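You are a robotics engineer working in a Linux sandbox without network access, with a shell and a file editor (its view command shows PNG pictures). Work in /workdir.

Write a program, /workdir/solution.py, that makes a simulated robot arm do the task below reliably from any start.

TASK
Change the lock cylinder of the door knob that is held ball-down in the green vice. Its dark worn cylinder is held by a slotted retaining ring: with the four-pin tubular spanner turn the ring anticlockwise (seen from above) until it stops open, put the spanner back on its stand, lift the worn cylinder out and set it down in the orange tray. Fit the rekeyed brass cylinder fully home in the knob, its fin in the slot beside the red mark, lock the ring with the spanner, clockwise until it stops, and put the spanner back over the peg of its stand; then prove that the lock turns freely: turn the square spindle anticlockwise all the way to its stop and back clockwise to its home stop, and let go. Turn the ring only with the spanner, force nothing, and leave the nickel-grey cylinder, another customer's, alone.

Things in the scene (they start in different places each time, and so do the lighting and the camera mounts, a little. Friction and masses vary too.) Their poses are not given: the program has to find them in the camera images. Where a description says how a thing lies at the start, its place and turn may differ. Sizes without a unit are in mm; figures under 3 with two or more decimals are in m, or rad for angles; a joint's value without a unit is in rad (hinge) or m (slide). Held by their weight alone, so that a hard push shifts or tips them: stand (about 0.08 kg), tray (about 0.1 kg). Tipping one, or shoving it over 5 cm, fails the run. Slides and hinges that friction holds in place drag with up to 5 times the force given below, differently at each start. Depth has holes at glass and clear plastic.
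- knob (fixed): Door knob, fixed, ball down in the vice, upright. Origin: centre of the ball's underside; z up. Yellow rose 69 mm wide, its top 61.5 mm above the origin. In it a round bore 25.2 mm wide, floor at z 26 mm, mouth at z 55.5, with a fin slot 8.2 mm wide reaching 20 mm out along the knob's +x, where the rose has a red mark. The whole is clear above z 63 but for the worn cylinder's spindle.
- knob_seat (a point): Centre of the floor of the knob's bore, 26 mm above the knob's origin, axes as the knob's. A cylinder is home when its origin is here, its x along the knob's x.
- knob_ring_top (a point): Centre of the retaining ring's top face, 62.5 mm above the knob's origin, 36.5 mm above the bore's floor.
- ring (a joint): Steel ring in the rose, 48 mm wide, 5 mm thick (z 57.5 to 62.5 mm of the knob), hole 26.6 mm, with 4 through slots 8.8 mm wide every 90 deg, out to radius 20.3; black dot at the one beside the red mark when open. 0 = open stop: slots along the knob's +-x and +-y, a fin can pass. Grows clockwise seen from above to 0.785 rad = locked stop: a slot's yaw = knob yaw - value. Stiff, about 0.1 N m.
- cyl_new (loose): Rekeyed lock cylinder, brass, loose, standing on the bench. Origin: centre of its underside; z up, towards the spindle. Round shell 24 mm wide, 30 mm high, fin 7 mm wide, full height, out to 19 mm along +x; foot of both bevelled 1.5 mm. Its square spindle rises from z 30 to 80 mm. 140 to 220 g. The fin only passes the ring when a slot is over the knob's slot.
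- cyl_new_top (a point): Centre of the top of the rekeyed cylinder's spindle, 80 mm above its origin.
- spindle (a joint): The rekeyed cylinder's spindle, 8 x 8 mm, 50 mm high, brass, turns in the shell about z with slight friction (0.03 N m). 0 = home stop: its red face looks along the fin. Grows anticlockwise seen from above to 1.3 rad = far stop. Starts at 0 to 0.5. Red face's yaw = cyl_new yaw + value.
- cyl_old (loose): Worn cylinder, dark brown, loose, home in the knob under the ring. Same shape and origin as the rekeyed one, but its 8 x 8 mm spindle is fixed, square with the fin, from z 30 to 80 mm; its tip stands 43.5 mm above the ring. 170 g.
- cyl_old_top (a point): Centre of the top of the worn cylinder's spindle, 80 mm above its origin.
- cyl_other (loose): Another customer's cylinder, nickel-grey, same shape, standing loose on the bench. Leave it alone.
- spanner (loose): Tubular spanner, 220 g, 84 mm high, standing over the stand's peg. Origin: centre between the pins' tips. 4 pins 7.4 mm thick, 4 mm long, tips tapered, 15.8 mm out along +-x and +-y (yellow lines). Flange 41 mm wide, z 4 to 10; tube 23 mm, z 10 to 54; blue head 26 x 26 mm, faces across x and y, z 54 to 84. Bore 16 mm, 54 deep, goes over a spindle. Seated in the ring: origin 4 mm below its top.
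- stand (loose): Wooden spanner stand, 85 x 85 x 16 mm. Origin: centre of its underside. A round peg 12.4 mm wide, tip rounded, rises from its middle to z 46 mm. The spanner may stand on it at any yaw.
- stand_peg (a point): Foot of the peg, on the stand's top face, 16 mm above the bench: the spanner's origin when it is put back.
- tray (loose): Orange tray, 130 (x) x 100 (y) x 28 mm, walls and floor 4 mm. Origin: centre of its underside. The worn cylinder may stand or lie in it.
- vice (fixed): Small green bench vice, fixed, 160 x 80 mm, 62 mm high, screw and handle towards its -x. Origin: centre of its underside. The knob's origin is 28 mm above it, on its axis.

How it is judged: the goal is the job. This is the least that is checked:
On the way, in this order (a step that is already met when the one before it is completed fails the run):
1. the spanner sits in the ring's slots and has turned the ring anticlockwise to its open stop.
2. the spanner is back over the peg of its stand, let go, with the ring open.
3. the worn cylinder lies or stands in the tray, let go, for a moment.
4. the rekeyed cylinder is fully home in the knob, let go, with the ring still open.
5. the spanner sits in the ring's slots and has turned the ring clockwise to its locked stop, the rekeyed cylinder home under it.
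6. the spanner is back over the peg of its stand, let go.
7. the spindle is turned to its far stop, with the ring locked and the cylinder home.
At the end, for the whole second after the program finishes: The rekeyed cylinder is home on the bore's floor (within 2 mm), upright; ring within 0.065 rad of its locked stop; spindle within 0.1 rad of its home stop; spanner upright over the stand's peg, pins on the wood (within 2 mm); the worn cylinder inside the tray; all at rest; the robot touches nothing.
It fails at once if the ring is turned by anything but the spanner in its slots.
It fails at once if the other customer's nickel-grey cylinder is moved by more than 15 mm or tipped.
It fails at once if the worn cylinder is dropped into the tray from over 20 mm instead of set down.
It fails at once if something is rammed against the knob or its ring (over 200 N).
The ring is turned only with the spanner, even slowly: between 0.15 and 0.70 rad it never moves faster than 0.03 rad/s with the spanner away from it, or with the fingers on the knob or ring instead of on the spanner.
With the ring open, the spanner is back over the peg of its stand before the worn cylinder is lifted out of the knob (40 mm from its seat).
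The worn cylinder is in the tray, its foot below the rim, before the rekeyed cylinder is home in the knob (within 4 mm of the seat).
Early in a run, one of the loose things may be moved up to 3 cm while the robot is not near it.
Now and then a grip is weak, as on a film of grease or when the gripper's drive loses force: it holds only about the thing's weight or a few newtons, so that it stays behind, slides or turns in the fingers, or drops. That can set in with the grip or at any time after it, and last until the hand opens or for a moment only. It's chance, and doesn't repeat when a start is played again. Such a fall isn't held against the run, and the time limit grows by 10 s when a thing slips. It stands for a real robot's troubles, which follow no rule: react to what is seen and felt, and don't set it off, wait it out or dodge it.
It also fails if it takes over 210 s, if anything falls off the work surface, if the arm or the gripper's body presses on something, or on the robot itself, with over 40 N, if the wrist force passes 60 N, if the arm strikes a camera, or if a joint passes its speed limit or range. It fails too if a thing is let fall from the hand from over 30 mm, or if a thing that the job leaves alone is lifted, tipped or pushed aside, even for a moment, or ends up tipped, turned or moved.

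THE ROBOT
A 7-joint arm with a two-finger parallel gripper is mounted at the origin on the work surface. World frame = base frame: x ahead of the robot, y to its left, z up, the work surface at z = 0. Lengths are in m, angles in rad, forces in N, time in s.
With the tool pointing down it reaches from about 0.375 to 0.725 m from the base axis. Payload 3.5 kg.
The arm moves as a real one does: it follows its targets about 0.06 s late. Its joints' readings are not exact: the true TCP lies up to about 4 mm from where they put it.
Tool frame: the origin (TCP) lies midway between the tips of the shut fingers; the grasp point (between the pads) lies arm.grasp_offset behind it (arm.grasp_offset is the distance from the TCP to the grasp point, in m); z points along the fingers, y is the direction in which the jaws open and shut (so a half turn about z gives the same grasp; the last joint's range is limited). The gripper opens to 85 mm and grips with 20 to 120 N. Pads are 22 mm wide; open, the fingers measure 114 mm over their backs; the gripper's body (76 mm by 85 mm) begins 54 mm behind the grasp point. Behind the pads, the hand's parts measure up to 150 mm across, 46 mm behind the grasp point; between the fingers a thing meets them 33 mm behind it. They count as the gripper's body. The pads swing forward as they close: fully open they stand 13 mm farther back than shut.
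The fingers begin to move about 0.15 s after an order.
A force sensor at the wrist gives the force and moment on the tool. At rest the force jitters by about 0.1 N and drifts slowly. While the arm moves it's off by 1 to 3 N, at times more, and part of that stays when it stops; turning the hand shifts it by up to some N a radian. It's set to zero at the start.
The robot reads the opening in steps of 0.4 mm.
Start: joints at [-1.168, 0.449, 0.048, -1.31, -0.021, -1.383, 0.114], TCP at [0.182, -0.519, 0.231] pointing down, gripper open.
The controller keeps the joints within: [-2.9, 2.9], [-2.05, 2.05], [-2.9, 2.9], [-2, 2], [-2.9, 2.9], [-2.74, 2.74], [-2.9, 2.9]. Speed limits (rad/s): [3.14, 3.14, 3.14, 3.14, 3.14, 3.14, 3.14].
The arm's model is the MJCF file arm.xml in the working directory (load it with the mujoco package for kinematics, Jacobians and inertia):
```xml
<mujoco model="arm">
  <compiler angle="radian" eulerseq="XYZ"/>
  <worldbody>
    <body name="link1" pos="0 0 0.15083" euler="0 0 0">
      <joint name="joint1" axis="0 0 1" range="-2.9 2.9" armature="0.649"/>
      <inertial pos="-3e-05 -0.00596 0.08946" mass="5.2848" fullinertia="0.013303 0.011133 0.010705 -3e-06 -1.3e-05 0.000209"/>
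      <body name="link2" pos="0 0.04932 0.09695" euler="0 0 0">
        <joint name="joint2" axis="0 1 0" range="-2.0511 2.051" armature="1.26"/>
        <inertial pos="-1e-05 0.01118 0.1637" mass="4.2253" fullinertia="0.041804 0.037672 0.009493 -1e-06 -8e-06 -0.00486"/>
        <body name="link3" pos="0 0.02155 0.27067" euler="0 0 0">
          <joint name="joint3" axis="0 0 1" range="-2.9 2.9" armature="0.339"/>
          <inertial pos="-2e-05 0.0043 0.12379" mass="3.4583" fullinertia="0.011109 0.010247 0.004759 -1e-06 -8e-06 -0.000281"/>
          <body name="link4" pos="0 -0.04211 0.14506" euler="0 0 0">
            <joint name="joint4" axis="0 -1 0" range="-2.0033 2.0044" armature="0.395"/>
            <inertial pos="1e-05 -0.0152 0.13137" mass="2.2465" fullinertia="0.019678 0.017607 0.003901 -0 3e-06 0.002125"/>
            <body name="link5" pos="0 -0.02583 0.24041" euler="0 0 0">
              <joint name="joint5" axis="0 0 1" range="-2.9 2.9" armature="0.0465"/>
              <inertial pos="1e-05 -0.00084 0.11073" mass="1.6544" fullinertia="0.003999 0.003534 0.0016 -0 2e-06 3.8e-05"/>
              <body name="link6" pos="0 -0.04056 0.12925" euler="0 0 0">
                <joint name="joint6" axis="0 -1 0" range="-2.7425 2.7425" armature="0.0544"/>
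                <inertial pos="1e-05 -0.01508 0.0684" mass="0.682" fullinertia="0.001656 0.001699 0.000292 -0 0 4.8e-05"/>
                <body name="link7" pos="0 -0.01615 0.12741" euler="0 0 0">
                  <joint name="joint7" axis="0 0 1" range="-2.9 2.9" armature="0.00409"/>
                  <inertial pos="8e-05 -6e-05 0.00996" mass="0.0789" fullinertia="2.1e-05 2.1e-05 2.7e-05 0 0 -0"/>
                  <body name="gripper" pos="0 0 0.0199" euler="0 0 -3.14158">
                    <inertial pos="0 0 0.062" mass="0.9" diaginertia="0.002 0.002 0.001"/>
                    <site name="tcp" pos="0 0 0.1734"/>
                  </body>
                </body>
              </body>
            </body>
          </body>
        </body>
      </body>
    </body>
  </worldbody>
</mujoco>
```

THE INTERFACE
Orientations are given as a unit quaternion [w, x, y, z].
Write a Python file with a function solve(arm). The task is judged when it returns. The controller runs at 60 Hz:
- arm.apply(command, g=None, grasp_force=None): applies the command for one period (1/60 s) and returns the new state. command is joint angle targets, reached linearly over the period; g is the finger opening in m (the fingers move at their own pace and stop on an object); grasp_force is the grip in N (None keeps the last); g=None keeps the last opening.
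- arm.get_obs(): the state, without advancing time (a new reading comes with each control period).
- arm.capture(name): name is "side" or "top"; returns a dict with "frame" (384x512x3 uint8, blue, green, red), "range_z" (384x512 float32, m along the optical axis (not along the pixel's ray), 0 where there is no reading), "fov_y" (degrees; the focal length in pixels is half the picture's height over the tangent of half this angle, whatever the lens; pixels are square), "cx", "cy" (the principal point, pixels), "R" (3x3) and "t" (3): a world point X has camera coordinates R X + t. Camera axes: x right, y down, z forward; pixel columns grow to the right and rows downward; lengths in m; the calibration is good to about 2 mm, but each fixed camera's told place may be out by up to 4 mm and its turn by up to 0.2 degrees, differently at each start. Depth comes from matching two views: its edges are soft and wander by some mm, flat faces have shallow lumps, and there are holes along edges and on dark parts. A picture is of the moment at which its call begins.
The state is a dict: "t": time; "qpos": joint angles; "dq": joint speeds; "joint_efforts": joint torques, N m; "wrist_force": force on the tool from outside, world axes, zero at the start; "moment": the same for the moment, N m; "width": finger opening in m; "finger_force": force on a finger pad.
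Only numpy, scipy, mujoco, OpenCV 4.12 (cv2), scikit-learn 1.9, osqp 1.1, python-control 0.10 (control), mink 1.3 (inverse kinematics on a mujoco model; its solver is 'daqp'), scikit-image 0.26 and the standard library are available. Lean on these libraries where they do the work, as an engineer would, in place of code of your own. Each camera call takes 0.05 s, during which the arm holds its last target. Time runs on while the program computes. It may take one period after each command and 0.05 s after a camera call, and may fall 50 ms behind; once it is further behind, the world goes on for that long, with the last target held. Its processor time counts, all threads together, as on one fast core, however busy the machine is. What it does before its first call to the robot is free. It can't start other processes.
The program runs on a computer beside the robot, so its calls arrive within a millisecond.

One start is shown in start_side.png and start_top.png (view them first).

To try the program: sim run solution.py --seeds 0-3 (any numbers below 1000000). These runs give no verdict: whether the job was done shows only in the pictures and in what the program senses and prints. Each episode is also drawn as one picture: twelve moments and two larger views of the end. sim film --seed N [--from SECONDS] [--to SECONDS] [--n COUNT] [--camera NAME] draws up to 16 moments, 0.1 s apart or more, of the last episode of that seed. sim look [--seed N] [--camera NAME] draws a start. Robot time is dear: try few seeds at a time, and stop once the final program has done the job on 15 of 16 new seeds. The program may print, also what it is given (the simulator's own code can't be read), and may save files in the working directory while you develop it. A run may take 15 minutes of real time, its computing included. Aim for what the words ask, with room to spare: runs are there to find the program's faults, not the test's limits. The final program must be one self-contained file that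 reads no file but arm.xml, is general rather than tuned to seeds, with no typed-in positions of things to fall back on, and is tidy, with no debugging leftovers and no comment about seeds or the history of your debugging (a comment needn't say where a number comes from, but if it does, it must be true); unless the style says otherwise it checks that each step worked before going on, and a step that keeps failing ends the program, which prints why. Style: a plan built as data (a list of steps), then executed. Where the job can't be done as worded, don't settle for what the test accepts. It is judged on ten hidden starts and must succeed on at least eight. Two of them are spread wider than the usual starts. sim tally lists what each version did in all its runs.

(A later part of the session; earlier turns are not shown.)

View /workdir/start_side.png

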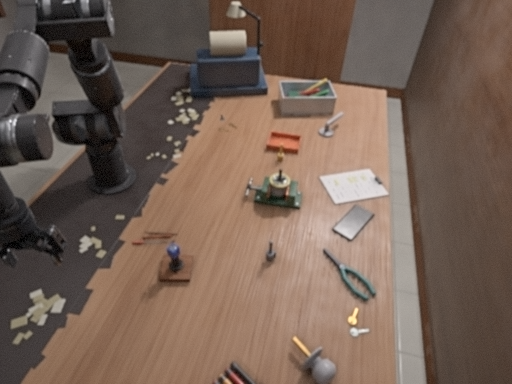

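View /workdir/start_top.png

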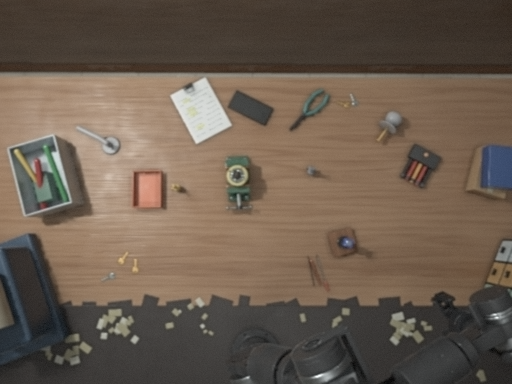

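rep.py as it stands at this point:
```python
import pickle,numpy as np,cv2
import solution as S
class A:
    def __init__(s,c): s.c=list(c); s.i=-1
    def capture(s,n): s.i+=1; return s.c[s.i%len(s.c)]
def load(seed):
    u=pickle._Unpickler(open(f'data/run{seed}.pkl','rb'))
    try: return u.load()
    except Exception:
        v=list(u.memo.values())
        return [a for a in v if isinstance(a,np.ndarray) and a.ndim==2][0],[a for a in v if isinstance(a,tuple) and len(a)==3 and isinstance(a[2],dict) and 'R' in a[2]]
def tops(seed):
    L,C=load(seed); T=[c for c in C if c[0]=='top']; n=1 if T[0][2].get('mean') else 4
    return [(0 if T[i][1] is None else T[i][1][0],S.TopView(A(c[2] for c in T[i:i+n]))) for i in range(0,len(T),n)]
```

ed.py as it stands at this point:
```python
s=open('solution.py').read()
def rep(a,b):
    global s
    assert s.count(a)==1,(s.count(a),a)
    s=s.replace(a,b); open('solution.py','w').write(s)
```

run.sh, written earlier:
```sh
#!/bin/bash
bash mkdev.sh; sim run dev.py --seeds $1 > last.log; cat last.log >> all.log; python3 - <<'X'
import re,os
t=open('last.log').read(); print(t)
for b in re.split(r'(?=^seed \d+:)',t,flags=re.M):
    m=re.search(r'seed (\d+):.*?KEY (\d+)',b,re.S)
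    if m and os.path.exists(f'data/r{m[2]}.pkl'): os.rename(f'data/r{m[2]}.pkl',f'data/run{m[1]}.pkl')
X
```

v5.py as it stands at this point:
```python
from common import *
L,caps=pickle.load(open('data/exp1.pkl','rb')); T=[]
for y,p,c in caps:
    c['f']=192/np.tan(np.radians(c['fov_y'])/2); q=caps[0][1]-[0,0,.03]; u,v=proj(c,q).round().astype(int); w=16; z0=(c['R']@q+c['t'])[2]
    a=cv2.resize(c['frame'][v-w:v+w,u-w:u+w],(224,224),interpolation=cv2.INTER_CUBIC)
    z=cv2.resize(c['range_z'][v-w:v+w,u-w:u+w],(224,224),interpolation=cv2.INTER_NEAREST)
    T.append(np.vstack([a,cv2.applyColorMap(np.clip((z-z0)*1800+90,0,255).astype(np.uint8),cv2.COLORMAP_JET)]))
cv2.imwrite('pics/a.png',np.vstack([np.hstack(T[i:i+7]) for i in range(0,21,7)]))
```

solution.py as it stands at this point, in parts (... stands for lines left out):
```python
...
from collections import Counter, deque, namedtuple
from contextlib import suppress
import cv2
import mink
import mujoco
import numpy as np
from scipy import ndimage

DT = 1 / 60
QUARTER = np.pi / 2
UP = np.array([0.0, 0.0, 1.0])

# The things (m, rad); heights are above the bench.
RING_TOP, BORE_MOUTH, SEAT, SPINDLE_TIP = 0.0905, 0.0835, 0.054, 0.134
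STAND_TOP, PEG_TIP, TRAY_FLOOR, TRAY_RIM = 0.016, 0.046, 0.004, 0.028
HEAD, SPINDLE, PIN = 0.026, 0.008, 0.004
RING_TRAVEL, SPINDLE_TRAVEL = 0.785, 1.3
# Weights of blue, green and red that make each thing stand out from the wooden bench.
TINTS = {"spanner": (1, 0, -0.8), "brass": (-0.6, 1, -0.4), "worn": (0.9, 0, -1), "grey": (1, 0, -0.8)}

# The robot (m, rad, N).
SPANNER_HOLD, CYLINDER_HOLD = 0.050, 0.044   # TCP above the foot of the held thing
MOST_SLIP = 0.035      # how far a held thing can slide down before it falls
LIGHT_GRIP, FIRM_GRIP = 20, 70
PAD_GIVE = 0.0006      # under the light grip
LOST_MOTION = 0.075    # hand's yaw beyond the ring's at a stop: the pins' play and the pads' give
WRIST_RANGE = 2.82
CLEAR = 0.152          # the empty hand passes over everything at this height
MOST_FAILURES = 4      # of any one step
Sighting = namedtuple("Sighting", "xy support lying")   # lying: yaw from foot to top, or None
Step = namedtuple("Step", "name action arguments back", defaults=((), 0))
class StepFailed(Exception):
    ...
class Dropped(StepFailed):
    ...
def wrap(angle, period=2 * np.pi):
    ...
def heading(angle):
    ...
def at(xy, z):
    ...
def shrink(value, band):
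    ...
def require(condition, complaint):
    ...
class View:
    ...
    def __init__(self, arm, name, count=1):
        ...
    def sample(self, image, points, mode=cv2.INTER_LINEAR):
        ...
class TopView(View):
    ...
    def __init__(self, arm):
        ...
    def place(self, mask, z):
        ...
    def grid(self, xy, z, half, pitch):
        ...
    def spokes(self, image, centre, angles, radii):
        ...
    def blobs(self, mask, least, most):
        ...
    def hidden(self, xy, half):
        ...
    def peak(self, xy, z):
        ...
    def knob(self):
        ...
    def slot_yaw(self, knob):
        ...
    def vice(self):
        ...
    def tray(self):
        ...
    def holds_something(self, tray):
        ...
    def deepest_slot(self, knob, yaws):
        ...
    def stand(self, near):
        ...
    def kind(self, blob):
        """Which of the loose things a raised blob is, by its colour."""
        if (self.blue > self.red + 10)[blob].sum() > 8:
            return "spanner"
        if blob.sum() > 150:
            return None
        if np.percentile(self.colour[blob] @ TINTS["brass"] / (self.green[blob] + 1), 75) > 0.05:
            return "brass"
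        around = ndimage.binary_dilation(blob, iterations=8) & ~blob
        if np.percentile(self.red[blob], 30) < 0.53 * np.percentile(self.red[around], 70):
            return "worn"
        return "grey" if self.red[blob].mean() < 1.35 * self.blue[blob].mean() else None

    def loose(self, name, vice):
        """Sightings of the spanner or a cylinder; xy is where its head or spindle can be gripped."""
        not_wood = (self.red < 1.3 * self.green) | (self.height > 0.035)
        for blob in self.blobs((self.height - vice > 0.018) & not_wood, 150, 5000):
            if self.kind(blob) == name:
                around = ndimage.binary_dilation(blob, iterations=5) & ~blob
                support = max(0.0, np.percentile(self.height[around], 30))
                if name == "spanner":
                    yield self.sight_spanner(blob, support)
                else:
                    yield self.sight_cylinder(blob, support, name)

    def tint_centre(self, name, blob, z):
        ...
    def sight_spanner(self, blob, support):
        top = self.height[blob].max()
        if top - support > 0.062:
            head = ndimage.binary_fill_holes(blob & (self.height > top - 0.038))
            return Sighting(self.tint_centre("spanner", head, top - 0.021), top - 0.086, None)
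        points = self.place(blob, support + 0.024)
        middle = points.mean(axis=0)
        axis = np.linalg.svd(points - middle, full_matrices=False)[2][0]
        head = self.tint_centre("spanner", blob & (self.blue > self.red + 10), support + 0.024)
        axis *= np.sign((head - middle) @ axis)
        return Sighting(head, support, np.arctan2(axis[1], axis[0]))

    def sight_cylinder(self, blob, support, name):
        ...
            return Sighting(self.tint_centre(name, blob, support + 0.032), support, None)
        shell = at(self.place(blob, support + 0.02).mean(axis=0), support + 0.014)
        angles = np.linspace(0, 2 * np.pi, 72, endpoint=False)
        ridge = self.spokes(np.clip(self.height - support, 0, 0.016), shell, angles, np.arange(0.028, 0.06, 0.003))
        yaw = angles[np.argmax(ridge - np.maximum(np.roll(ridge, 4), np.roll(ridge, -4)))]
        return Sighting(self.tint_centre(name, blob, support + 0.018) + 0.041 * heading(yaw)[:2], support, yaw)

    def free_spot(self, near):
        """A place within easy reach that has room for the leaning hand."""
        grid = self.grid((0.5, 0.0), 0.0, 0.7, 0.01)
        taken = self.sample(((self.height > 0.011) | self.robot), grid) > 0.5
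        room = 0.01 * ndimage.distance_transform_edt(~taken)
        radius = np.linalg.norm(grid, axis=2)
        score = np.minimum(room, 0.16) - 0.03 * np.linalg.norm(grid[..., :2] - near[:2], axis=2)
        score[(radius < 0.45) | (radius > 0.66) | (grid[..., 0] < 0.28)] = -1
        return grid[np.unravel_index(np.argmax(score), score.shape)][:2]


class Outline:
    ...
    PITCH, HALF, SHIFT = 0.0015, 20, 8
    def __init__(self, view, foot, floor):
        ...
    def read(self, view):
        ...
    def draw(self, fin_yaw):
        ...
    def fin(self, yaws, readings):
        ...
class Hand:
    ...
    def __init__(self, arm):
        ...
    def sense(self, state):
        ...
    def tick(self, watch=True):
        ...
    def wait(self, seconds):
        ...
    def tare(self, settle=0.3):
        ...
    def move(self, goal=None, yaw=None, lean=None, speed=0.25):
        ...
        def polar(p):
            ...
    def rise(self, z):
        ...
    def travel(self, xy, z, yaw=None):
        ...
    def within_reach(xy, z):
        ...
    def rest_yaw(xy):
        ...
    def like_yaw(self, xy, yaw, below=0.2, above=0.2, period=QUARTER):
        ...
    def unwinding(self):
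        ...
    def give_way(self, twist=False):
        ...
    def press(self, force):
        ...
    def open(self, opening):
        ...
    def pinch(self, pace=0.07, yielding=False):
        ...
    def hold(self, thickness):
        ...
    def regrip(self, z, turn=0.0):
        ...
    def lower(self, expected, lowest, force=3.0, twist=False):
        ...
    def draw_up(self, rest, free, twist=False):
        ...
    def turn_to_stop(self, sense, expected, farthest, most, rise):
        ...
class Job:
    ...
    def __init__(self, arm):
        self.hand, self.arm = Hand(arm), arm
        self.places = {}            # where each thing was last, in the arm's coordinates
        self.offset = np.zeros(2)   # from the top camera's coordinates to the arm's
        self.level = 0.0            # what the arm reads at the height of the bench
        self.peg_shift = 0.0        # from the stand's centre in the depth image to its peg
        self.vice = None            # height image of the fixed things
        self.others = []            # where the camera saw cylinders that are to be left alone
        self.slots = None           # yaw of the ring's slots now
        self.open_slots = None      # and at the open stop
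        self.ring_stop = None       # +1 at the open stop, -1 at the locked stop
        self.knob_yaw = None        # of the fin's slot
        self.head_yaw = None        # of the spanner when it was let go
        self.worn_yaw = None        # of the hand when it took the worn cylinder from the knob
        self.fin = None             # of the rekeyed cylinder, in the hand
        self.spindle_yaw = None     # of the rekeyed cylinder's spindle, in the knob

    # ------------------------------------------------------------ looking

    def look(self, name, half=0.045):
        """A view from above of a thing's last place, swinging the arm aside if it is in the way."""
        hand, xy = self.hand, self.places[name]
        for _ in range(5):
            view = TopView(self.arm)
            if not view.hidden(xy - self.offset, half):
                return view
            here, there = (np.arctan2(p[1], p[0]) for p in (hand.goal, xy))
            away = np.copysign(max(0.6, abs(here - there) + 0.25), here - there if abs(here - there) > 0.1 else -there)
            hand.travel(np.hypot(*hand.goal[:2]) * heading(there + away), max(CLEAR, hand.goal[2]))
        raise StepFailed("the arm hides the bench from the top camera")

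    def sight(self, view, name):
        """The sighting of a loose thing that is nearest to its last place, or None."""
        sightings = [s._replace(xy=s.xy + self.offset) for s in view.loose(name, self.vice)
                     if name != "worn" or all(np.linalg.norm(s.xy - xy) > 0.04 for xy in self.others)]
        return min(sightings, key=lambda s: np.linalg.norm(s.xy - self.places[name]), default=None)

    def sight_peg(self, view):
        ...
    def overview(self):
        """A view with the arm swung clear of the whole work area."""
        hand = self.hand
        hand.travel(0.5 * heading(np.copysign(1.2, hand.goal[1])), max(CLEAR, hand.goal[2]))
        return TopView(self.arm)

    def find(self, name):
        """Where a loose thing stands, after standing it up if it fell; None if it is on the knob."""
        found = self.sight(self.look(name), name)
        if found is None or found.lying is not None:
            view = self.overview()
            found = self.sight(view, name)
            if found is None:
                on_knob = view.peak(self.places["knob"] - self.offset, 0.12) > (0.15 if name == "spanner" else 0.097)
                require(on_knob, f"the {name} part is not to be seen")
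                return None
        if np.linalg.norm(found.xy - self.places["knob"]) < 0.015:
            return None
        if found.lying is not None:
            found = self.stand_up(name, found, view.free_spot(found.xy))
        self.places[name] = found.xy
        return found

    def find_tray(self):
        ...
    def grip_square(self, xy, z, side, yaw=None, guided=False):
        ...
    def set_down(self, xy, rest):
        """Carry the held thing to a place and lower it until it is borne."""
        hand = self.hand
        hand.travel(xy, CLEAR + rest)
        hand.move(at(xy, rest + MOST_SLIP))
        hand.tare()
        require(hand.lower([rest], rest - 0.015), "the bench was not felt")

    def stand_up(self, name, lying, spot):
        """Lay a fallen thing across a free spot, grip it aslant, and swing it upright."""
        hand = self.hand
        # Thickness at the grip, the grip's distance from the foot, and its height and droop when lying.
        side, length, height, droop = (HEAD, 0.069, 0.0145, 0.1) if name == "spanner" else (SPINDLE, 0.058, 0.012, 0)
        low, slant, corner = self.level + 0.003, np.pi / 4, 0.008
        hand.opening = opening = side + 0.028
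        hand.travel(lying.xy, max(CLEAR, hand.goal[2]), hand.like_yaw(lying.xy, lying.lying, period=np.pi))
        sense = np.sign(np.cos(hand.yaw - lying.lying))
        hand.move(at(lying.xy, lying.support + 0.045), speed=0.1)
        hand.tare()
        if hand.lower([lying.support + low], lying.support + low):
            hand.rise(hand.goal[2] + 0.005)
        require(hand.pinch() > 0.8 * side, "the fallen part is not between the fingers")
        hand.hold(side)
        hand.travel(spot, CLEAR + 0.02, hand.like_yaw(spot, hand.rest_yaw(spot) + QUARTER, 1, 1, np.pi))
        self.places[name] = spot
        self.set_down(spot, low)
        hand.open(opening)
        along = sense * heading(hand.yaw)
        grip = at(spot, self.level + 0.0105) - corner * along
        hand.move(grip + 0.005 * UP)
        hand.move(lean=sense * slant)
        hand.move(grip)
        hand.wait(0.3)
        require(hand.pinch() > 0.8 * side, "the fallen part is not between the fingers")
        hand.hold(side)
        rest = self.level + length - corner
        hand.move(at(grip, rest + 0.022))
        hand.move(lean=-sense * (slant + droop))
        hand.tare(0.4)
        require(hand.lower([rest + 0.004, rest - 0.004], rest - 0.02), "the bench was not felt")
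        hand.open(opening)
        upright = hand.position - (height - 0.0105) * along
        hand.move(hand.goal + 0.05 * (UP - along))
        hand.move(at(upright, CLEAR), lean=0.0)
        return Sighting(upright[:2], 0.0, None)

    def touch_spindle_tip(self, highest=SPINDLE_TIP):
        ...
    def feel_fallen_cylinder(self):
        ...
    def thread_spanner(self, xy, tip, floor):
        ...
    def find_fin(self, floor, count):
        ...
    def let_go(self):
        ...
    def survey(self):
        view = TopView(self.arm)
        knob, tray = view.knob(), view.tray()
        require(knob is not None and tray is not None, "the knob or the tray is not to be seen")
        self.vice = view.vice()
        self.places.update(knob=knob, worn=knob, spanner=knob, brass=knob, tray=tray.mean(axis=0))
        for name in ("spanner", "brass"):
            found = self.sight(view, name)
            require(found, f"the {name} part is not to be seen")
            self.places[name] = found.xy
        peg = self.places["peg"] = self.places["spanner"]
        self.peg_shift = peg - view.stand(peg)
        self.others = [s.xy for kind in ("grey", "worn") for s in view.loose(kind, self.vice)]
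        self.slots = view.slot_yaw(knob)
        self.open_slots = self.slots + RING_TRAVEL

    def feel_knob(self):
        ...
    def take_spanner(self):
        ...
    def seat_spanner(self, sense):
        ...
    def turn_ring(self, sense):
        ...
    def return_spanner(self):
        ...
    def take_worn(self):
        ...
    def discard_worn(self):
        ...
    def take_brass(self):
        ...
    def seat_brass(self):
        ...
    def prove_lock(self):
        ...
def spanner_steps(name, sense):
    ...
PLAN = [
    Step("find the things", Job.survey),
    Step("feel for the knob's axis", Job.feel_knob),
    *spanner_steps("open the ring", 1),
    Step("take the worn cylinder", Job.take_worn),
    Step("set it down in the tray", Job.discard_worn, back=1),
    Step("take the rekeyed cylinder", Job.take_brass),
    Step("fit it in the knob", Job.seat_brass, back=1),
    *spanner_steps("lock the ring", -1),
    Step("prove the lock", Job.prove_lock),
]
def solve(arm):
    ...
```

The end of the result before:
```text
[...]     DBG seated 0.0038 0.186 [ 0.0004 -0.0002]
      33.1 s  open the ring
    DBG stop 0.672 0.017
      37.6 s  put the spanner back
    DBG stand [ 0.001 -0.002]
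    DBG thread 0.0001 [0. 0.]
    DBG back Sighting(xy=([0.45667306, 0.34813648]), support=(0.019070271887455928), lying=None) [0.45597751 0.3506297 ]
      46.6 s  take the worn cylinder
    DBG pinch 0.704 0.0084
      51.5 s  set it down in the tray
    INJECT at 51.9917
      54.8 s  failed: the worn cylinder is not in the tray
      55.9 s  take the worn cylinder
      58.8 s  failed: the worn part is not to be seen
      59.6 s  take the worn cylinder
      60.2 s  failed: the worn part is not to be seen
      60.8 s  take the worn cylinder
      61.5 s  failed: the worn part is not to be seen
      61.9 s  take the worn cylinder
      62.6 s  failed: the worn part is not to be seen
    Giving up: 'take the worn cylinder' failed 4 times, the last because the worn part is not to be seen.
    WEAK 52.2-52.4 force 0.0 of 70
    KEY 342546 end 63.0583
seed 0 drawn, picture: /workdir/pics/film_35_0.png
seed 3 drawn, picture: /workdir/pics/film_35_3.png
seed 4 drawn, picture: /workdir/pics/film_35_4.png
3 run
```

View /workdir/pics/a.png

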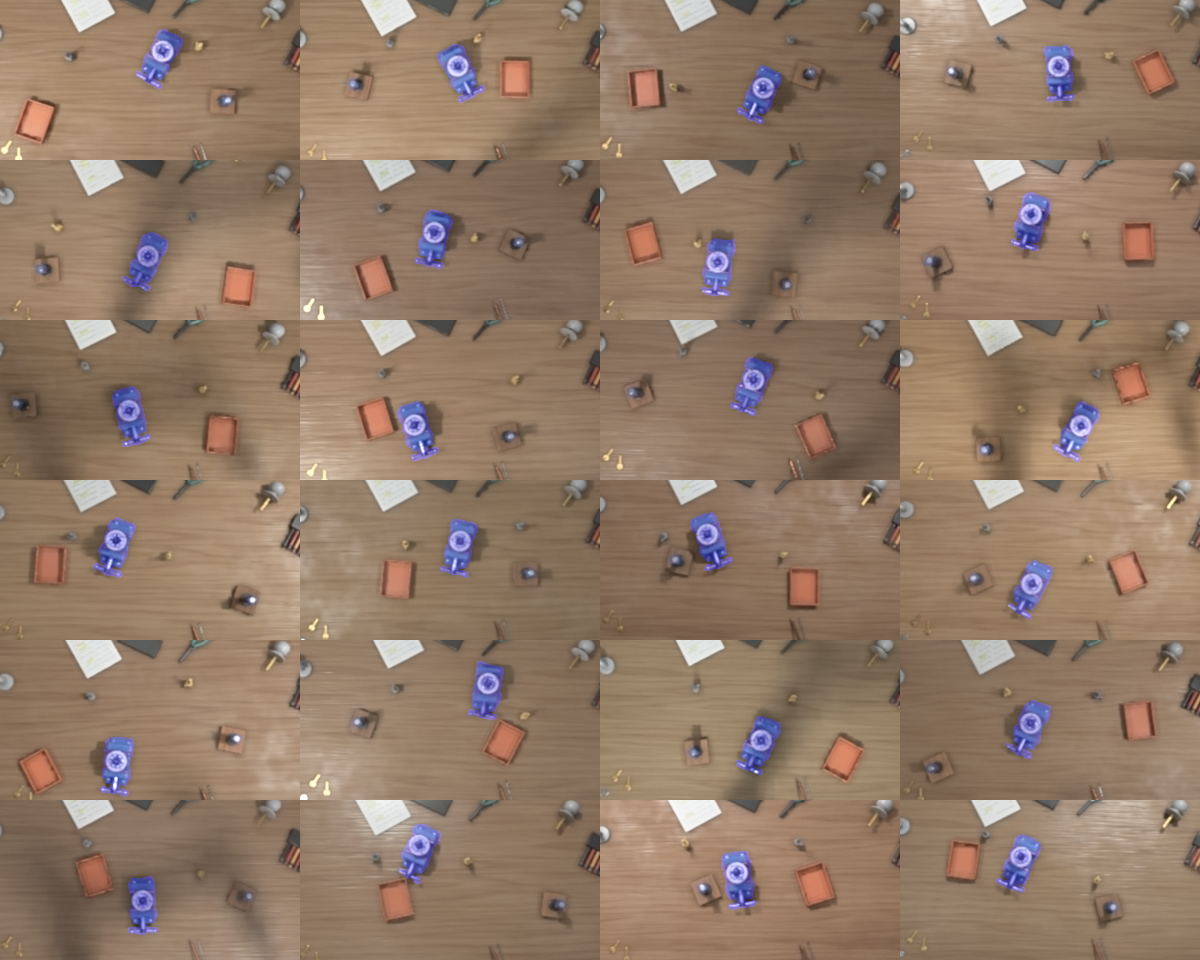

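```bash
cd /workdir; cat > t5.py <<'E'
from rep import *
import sys
T=[]
for arg in sys.argv[1:]:
    s,tt=arg.split(':'); V=tops(int(s)); vice=V[0][1].vice(); t,v=min(V,key=lambda a:abs(a[0]-float(tt)))
    print(arg,t,{n:list(v.loose(n,vice)) for n in('spanner','brass','grey','worn')})
    for b in v.blobs((v.height-vice>.018)&((v.red<1.3*v.green)|(v.height>.035)),100,9000):
        ar=S.ndimage.binary_dilation(b,iterations=8)&~b
        print('   ',v.place(b,.02).mean(0).round(3),v.kind(b),np.round([b.sum(),(v.blue>v.red+10)[b].sum(),np.percentile(v.colour[b]@S.TINTS['brass']/v.green[b],75),np.percentile(v.red[b],30)/np.percentile(v.red[ar],70),v.red[b].mean()/v.blue[b].mean(),v.height[b].max()],3).tolist())
    im=np.hstack([v.colour[110:270,110:410].astype(np.uint8),cv2.applyColorMap(np.clip(v.height[110:270,110:410]*5000,0,255).astype(np.uint8),cv2.COLORMAP_JET)])
    T.append(cv2.resize(im,None,fx=3,fy=3,interpolation=cv2.INTER_CUBIC))
cv2.imwrite('pics/a.png',np.vstack(T))
E
python3 t5.py 3:29 3:46 4:59 | sed 's/np.float64//g;s/array//g'
```

View /workdir/pics/a.png

```text
3:29 28.5833 {'spanner': [Sighting(xy=([0.655108  , 0.15261743]), support=(0.0010388246197521774), lying=(-0.267376675062818))], 'brass': [Sighting(xy=([ 0.62412411, -0.21281612]), support=0.0, lying=None)], 'grey': [], 'worn': []}
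    [0.648 0.169] spanner [217.0, 86.0, 0.009, 0.444, 0.921, 0.061]
    [0.553 0.335] None [65.0, 0.0, 0.027, 0.923, 1.472, 0.04]
    [ 0.628 -0.218] brass [48.0, 0.0, 0.093, 1.074, 1.589, 0.058]
    [0.539 0.353] None [10.0, 0.0, 0.019, 1.006, 1.454, 0.021]
3:46 45.8167 {'spanner': [Sighting(xy=([0.65569361, 0.15304105]), support=(0.001056281848287651), lying=(-0.1879068451126338))], 'brass': [], 'grey': [], 'worn': []}
    [0.65  0.169] spanner [217.0, 83.0, 0.007, 0.433, 0.919, 0.062]
    [0.563 0.339] None [106.0, 0.0, 0.023, 0.974, 1.458, 0.037]
4:59 58.7917 {'spanner': [Sighting(xy=([0.44966991, 0.34643536]), support=(0.01781786616698608), lying=None)], 'brass': [Sighting(xy=([0.59861093, 0.3148453 ]), support=0.0, lying=None)], 'grey': [Sighting(xy=([ 0.64269875, -0.16815406]), support=(0.0006291233257303594), lying=None), Sighting(xy=([ 0.44813001, -0.23117573]), support=(0.0024994630080429282), lying=(4.276056667386107))], 'worn': []}
    [0.453 0.358] spanner [226.0, 61.0, -0.013, 0.643, 1.062, 0.104]
    [ 0.648 -0.175] grey [44.0, 0.0, 0.012, 0.862, 1.137, 0.061]
    [0.606 0.323] brass [40.0, 0.0, 0.099, 1.153, 1.591, 0.061]
    [ 0.468 -0.197] grey [32.0, 0.0, 0.026, 0.539, 1.253, 0.024]
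```

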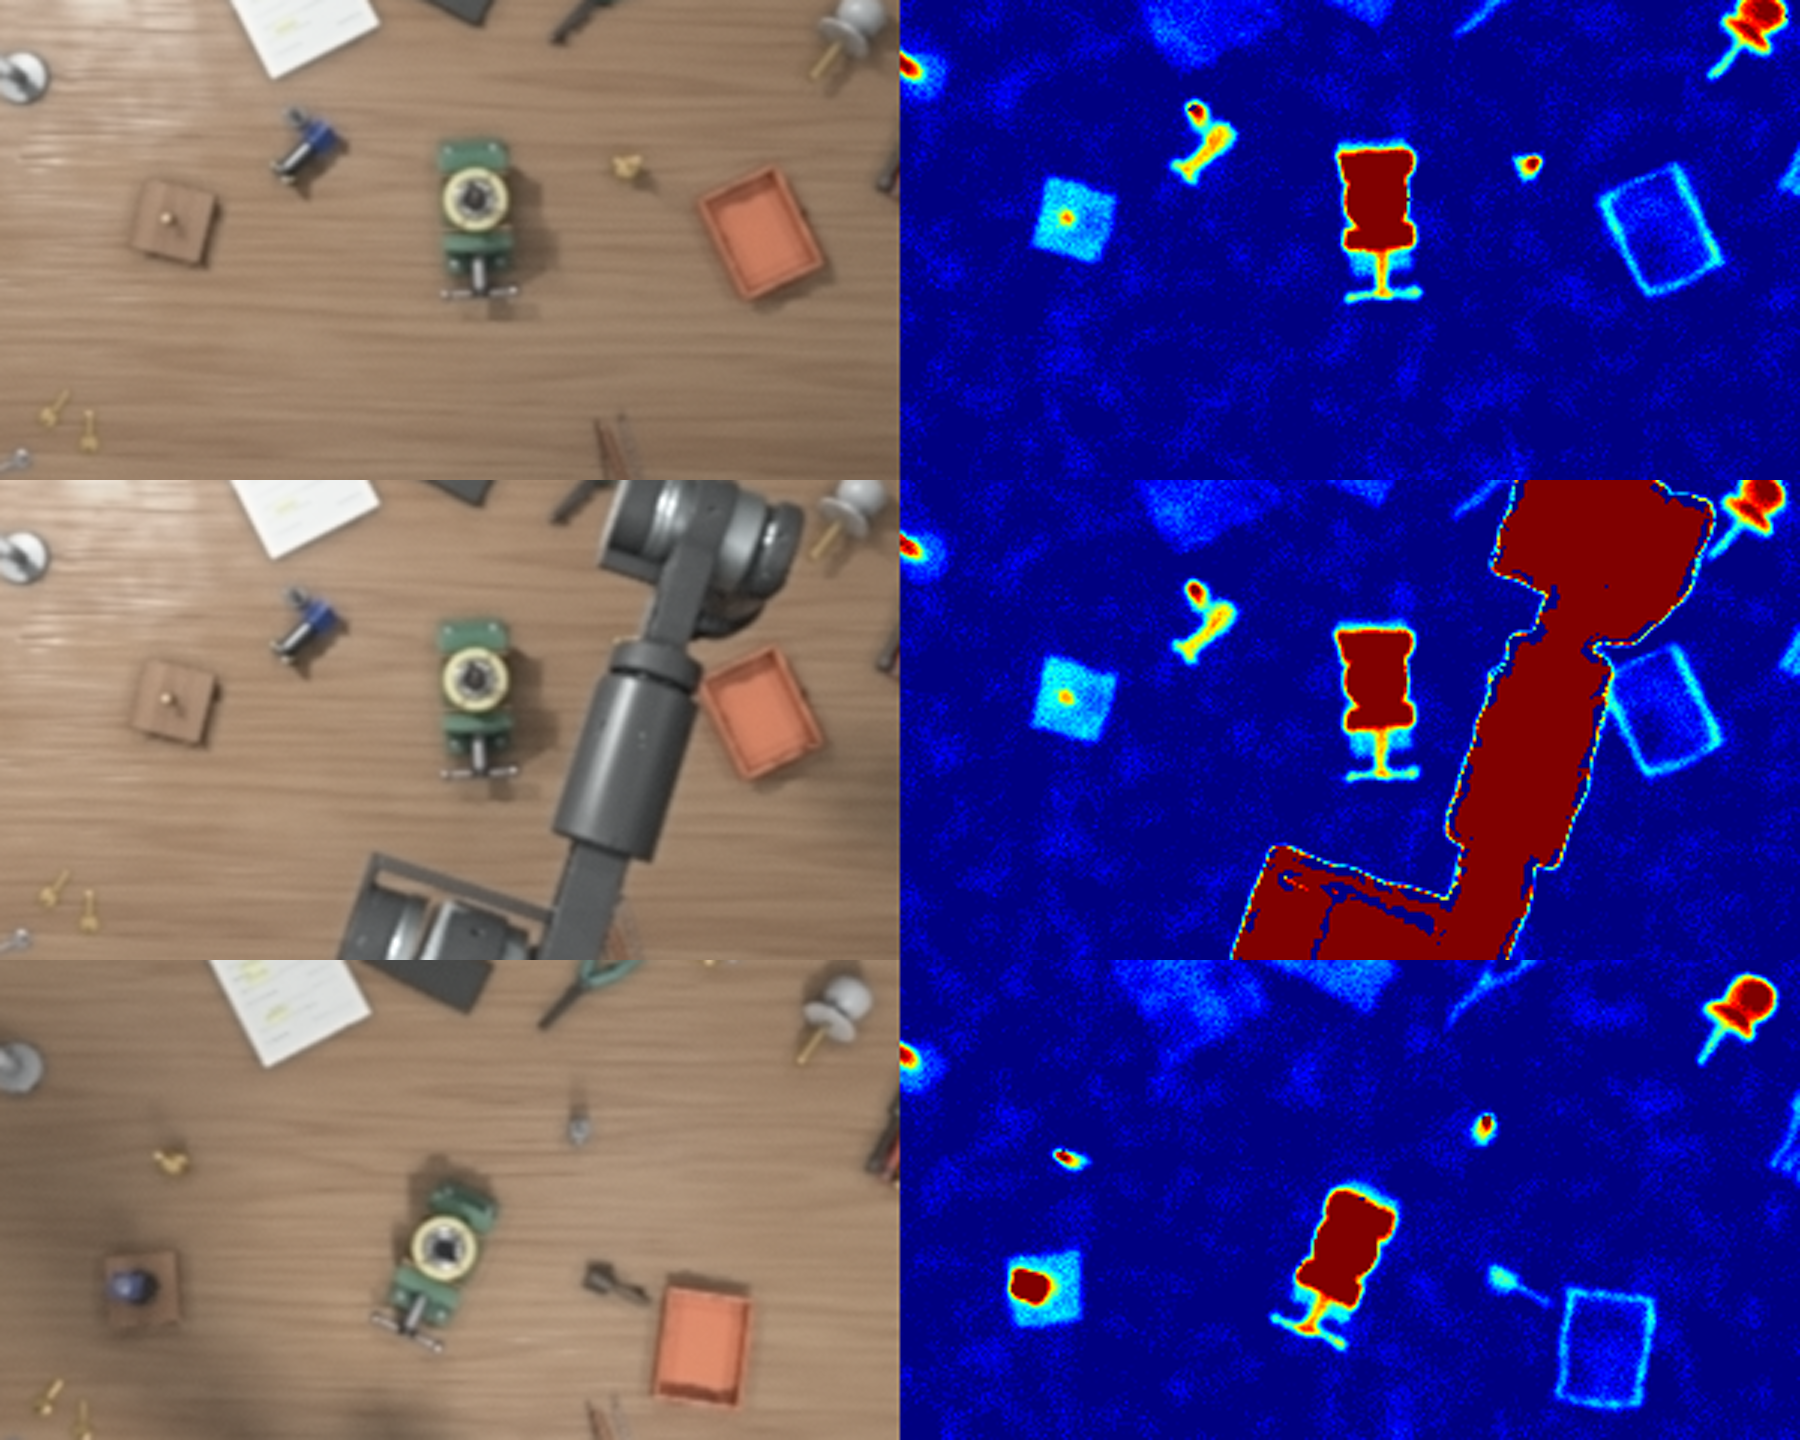

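```bash
cd /workdir; python3 - <<'E'
from ed import rep
rep('''        around = ndimage.binary_dilation(blob, iterations=8) & ~blob
        if np.percentile(self.red[blob], 30) < 0.53 * np.percentile(self.red[around], 70):
            return "worn"
        return "grey" if self.red[blob].mean() < 1.35 * self.blue[blob].mean() else None
''','''        return "dull" if self.red[blob].mean() < 1.4 * self.blue[blob].mean() else None
''')
rep('''"""Which of the loose things a raised blob is, by its colour."""''','''"""What a raised blob is, by its colour. The worn and the nickel-grey cylinder are both dull."""''')
rep('''"worn": (0.9, 0, -1), "grey": (1, 0, -0.8)}''','''"dull": (0.9, 0, -1)}''')
rep('''    def loose(self, name, vice):
        """Sightings of the spanner or a cylinder; xy is where its head or spindle can be gripped."""
        not_wood = (self.red < 1.3 * self.green) | (self.height > 0.035)
        for blob in self.blobs((self.height - vice > 0.018) & not_wood, 150, 5000):''','''    def loose(self, name, vice, ignore=None):
        """Sightings of the spanner or a cylinder; xy is where its head or spindle can be gripped."""
        not_wood = (self.red < 1.3 * self.green) | (self.height > 0.035)
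        raised = (self.height - vice > 0.018) & not_wood
        if ignore is not None:
            raised[raised] = np.linalg.norm(self.place(raised, 0.04) - ignore, axis=1) > 0.022
        for blob in self.blobs(raised, 150, 5000):''')
rep('''    def free_spot(self, near):''','''    def clash(self, lying, shift):
        """How much (mm^2) of other things is in the way of a grip shifted along a lying thing."""
        points = self.eye + self.rays[self.zone] * self.depth[self.zone, None] - at(lying.xy, 0)
        along, across = points @ heading(lying.lying), abs(points @ heading(lying.lying + QUARTER))
        above = self.height[self.zone] - lying.support
        itself = (along > -0.08) & (along < 0.03) & (across < 0.024)
        fingers = (above > 0.01) & (abs(along - shift) < 0.022) & (across < 0.045 + above / 2)
        body = (above > 0.05) & (abs(along - shift) < 0.045) & (across < 0.075)
        return (((1000 * self.depth[self.zone] / self.focal) ** 2)[(fingers | body) & ~itself]).sum()

    def free_spot(self, near):''')
rep('''        self.others = []            # where the camera saw cylinders that are to be left alone
''','')
rep('''            view = TopView(self.arm)
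            if not view.hidden''','''            view = self.top_view()
            if not view.hidden''')
rep('''        return TopView(self.arm)
''','''        return self.top_view()
''')
rep('''    def look(self, name''','''    def top_view(self):
        """A view from above. Each one also keeps track of the other customer's cylinder."""
        view = TopView(self.arm)
        for found in view.loose("dull", self.vice):
            if found.lying is None and np.linalg.norm(found.xy + self.offset - self.places["other"]) < self.other_doubt:
                self.places["other"] = found.xy + self.offset
        return view

    def look(self, name''')
rep("self.other_doubt","0.036")
rep('''        sightings = [s._replace(xy=s.xy + self.offset) for s in view.loose(name, self.vice)
                     if name != "worn" or all(np.linalg.norm(s.xy - xy) > 0.04 for xy in self.others)]
''','''        sightings = view.loose("dull" if name == "worn" else name, self.vice, self.places["other"] - self.offset)
        sightings = [s._replace(xy=s.xy + self.offset) for s in sightings]
''')
rep('''        self.places.update(knob=knob, worn=knob, spanner=knob, brass=knob, tray=tray.mean(axis=0))
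        for name in ("spanner", "brass"):
            found = self.sight(view, name)
            require(found, f"the {name} part is not to be seen")
            self.places[name] = found.xy
''','''        self.places.update(knob=knob, worn=knob, tray=tray.mean(axis=0))
        for name, kind in (("spanner", "spanner"), ("brass", "brass"), ("other", "dull")):
            standing = [found.xy for found in view.loose(kind, self.vice) if found.lying is None]
            require(standing or name == "other", f"the {name} part is not to be seen")
            self.places[name] = min(standing, key=lambda xy: np.linalg.norm(xy - knob), default=NOWHERE)
''')
rep("UP = np.array([0.0, 0.0, 1.0])\n","UP = np.array([0.0, 0.0, 1.0])\nNOWHERE = np.full(2, np.inf)\n")
rep('''        self.others = [s.xy for kind in ("grey", "worn") for s in view.loose(kind, self.vice)]
''','')
rep("self.stand_up(name, found, view.free_spot(found.xy))","self.stand_up(name, found, view)")
rep("def stand_up(self, name, lying, spot):","def stand_up(self, name, lying, view):")
rep('''        hand.opening = opening = side + 0.028
        hand.travel(lying.xy, max(CLEAR, hand.goal[2]), hand.like_yaw(lying.xy, lying.lying, period=np.pi))
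        sense = np.sign(np.cos(hand.yaw - lying.lying))
        hand.move(at(lying.xy, lying.support + 0.045), speed=0.1)
''','''        spot, opening, seen = view.free_spot(lying.xy), side + 0.028, lying._replace(xy=lying.xy - self.offset)
        # Where that grip is cramped, the spanner's tube or the cylinder's shell will do for a start.
        shift, thickness = min((0.0, side), (-0.043, 0.023), key=lambda grip: view.clash(seen, grip[0]) // 50)
        xy = lying.xy + shift * heading(lying.lying)[:2]
        print("DBG lying", lying, shift, spot)
        require(np.linalg.norm(xy - self.places["other"]) > 0.045, "it lies too near the other customer's cylinder")
        hand.opening = thickness + 0.028
        hand.travel(xy, max(CLEAR, hand.goal[2]), hand.like_yaw(xy, lying.lying, period=np.pi))
        sense = np.sign(np.cos(hand.yaw - lying.lying))
        hand.move(at(xy, lying.support + 0.045), speed=0.1)
''')
rep('''        require(hand.pinch() > 0.8 * side, "the fallen part is not between the fingers")
        hand.hold(side)
        hand.travel(spot''','''        require(hand.pinch() > 0.8 * thickness, "the fallen part is not between the fingers")
        hand.hold(thickness)
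        hand.travel(spot''')
rep("- corner * along","- (corner + shift) * along")
rep('''        if top - support > 0.062:''','''        if top - support > 0.07:''')
E
INJECT="{'030028':[('seat the spanner',0.4)],'342546':[('set it down in the tray',0.5)],'484394':[('fit it in',0.25)],'634387':[('put the spanner',2.9)]}" bash run.sh 3,4,6,7 | grep -v -E "DBG (pinch|ends|back|stand)"
```

```text
seed 3: ran (172.56 s, 0.21 s of it while the program computed)
  peaks (forces smoothed over 0.04 s; joint_speed as a share of its limit): {'wrist_N': 12.44, 'joint_speed': 0.79}
  printed:
       0.0 s  find the things
       0.0 s  feel for the knob's axis
    DBG offset [0.0013 0.0023] 0.0003
      14.6 s  take the spanner
    DBG Sighting(xy=([0.55269881, 0.32967704]), support=(0.017756459607704625), lying=None) [0.55270934 0.32946101]
      24.8 s  seat the spanner in the ring
    INJECT at 25.1667
      26.6 s  failed: it slipped out of the fingers
      27.1 s  take the spanner
    DBG lying Sighting(xy=([0.65935142, 0.14377634]), support=(0.0020200093000413773), lying=(-0.8329444076247272)) -0.043 [0.45 0.15]
      29.3 s  failed: it lies too near the other customer's cylinder
      30.0 s  take the spanner
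    DBG lying Sighting(xy=([0.65939793, 0.14378989]), support=(0.0017368224259592692), lying=(-0.8137226079478947)) -0.043 [0.45 0.15]
      30.5 s  failed: it lies too near the other customer's cylinder
      31.2 s  take the spanner
    DBG lying Sighting(xy=([0.65942547, 0.14385828]), support=(0.0016523496505219549), lying=(-0.7981607418708958)) -0.043 [0.45 0.15]
    DBG Sighting(xy=([0.46353536, 0.12051022]), support=0.0, lying=None) [0.55269881 0.32967704]
      65.6 s  seat the spanner in the ring
    DBG thread 0.0001 [ 0. -0.]
    DBG seated 0.004 0.027 [-0.0001 -0.0001]
      72.0 s  open the ring
    DBG stop 0.833 -0.046
      76.2 s  put the spanner back
    DBG thread 0.0001 [-0.0001 -0.0001]
      85.4 s  take the worn cylinder
      90.2 s  set it down in the tray
    DBG oldfin 4.239 0.105
     101.1 s  take the rekeyed cylinder
    DBG Sighting(xy=([ 0.6258265, -0.2110168]), support=0.0, lying=None)
    DBG fin 1.571 0.0 0.0 0.006707
     122.1 s  fit it in the knob
    DBG insert 0 -0.0 0.0 [ 0.0001 -0.0004]
    DBG proud -0.0
     130.7 s  take the spanner
    DBG Sighting(xy=([0.55403764, 0.33002394]), support=(0.019368865641353802), lying=None) [0.55262886 0.32960043]
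     139.3 s  seat the spanner in the ring
    DBG thread 0.0002 [0. 0.]
    DBG seated 0.0039 -0.027 [ 0.0001 -0.0002]
     146.2 s  lock the ring
    DBG stop 0.833 -0.009
     150.4 s  put the spanner back
    DBG thread 0.0 [ 0. -0.]
     159.6 s  prove the lock
    DBG proof 1.301 1.552
     171.3 s  done
    WEAK 25.4-25.7 force 0.0 of 70
    WEAK 94.3-98.6 force 41.4 of 70
    KEY 030028 end 171.2583
seed 4: ran (169.47 s, 0.07 s of it while the program computed)
  peaks (forces smoothed over 0.04 s; joint_speed as a share of its limit): {'wrist_N': 14.02, 'joint_speed': 0.83}
  printed:
       0.0 s  find the things
       0.0 s  feel for the knob's axis
    DBG offset [0.0063 0.0024] 0.0003
      13.6 s  take the spanner
    DBG Sighting(xy=([0.45394811, 0.35238059]), support=(0.01800606337323843), lying=None) [0.45393293 0.35259542]
      26.6 s  seat the spanner in the ring
    DBG thread 0.0001 [ 0. -0.]
    DBG seated 0.0038 0.186 [ 0.0004 -0.0003]
      33.1 s  open the ring
    DBG stop 0.672 0.017
      37.6 s  put the spanner back
    DBG thread 0.0001 [ 0.0001 -0.    ]
      46.6 s  take the worn cylinder
      51.5 s  set it down in the tray
    INJECT at 51.9583
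      54.8 s  failed: the worn cylinder is not in the tray
      55.9 s  take the worn cylinder
    DBG lying Sighting(xy=([ 0.45431601, -0.22778065]), support=(0.0033396705855392255), lying=(4.1887902047863905)) 0.0 [ 0.33 -0.52]
      93.5 s  set it down in the tray
      99.7 s  take the rekeyed cylinder
    DBG Sighting(xy=([0.60504552, 0.31673431]), support=0.0, lying=None)
    DBG fin 4.573 -0.14 -0.0 0.006707
     118.3 s  fit it in the knob
    DBG insert 0 0.0 0.0 [ 0.0006 -0.0008]
    DBG proud -0.0
     127.7 s  take the spanner
    DBG Sighting(xy=([0.45660865, 0.34849741]), support=(0.01787648436971398), lying=None) [0.4540106  0.35235345]
     136.3 s  seat the spanner in the ring
    DBG thread 0.0002 [0. 0.]
    DBG seated 0.0039 -0.0 [ 0.0001 -0.0008]
     143.3 s  lock the ring
    DBG stop 0.858 -0.033
     147.7 s  put the spanner back
    DBG thread 0.0001 [ 0.0001 -0.    ]
     156.8 s  prove the lock
    DBG proof 1.16 1.522
     168.2 s  done
    WEAK 52.1-52.4 force 0.0 of 70
    KEY 342546 end 168.175
seed 6: ran (151.31 s, 0.21 s of it while the program computed)
  peaks (forces smoothed over 0.04 s; joint_speed as a share of its limit): {'wrist_N': 14.51, 'joint_speed': 0.77}
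  printed:
       0.0 s  find the things
       0.0 s  feel for the knob's axis
    DBG offset [0.0052 0.0036] 0.0003
      13.7 s  take the spanner
    DBG Sighting(xy=([ 0.40932187, -0.15692546]), support=(0.018389508229412127), lying=None) [ 0.40960385 -0.15674488]
      22.0 s  seat the spanner in the ring
    DBG thread 0.0001 [0.0001 0.    ]
    DBG seated 0.0039 0.025 [-0.0005  0.0002]
      28.6 s  open the ring
    DBG stop 0.837 -0.038
      32.9 s  put the spanner back
    DBG thread 0.0001 [-0.0001 -0.0001]
      41.4 s  take the worn cylinder
      46.1 s  set it down in the tray
    DBG oldfin 5.117 -0.14
      57.0 s  take the rekeyed cylinder
    DBG Sighting(xy=([0.54455774, 0.14895881]), support=(0.000311092619016343), lying=None)
    DBG fin 4.328 -0.384 0.0 0.006707
      75.9 s  fit it in the knob
    INJECT at 76.125
      78.2 s  failed: it slipped out of the fingers
      79.0 s  take the rekeyed cylinder
    DBG Sighting(xy=([0.54482197, 0.1507879 ]), support=(0.0005183087196932282), lying=None)
    DBG fin 1.222 -0.349 0.0001 0.006707
     102.6 s  fit it in the knob
    DBG insert 0 0.0001 0.0 [-0.  0.]
    DBG proud -0.0
     110.5 s  take the spanner
    DBG Sighting(xy=([ 0.41080487, -0.1548104 ]), support=(0.017788914303762005), lying=None) [ 0.40926166 -0.15702216]
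     118.8 s  seat the spanner in the ring
    DBG thread 0.0003 [ 0. -0.]
    DBG seated 0.0039 -0.06 [ 0.0005 -0.0004]
     125.3 s  lock the ring
    DBG stop 0.799 -0.026
     129.6 s  put the spanner back
    DBG thread 0.0002 [0.0001 0.0001]
     138.1 s  prove the lock
    DBG proof 0.951 1.53
     150.0 s  done
    WEAK 76.3-76.6 force 0.0 of 70
    KEY 484394 end 150.0083
seed 7: ran (125.97 s, 0.17 s of it while the program computed)
  peaks (forces smoothed over 0.04 s; joint_speed as a share of its limit): {'wrist_N': 12.7, 'joint_speed': 0.73}
  printed:
       0.0 s  find the things
       0.0 s  feel for the knob's axis
    DBG offset [0.0033 0.0025] 0.0003
      13.8 s  take the spanner
    DBG Sighting(xy=([0.46611331, 0.3910449 ]), support=(0.01809093534801698), lying=None) [0.46608335 0.39095647]
      24.1 s  seat the spanner in the ring
    DBG thread 0.0002 [0. 0.]
    DBG seated 0.004 -0.041 [0.0001 0.0004]
      31.2 s  open the ring
    DBG stop 0.901 -0.308
      34.4 s  put the spanner back
    INJECT at 37.3333
      40.2 s  take the worn cylinder
      44.8 s  set it down in the tray
    DBG oldfin 1.754 0.0
      56.0 s  take the rekeyed cylinder
    DBG Sighting(xy=([ 0.59333598, -0.12117221]), support=(0.0007221036691679301), lying=None)
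    DBG fin 1.082 -0.489 -0.0 0.006707
      74.6 s  fit it in the knob
    DBG insert 0 0.0001 -0.01 [0.001  0.0002]
    DBG proud -0.0001
      83.6 s  take the spanner
    DBG Sighting(xy=([0.46798288, 0.3898106 ]), support=(0.017571732186124372), lying=None) [0.46611331 0.3910449 ]
      92.2 s  seat the spanner in the ring
    DBG thread 0.0002 [0. 0.]
    DBG seated 0.0039 -0.02 [0.0002 0.0004]
      99.1 s  lock the ring
    DBG stop 0.842 -0.029
     103.5 s  put the spanner back
    DBG thread 0.0001 [0. 0.]
     112.6 s  prove the lock
    DBG proof 0.821 1.538
     124.6 s  done
    WEAK 37.5-37.9 force 0.0 of 70
    KEY 634387 end 124.625
seed 3 drawn, picture: /workdir/pics/film_39_3.png
seed 4 drawn, picture: /workdir/pics/film_39_4.png
seed 6 drawn, picture: /workdir/pics/film_39_6.png
seed 7 drawn, picture: /workdir/pics/film_39_7.png
4 run
```

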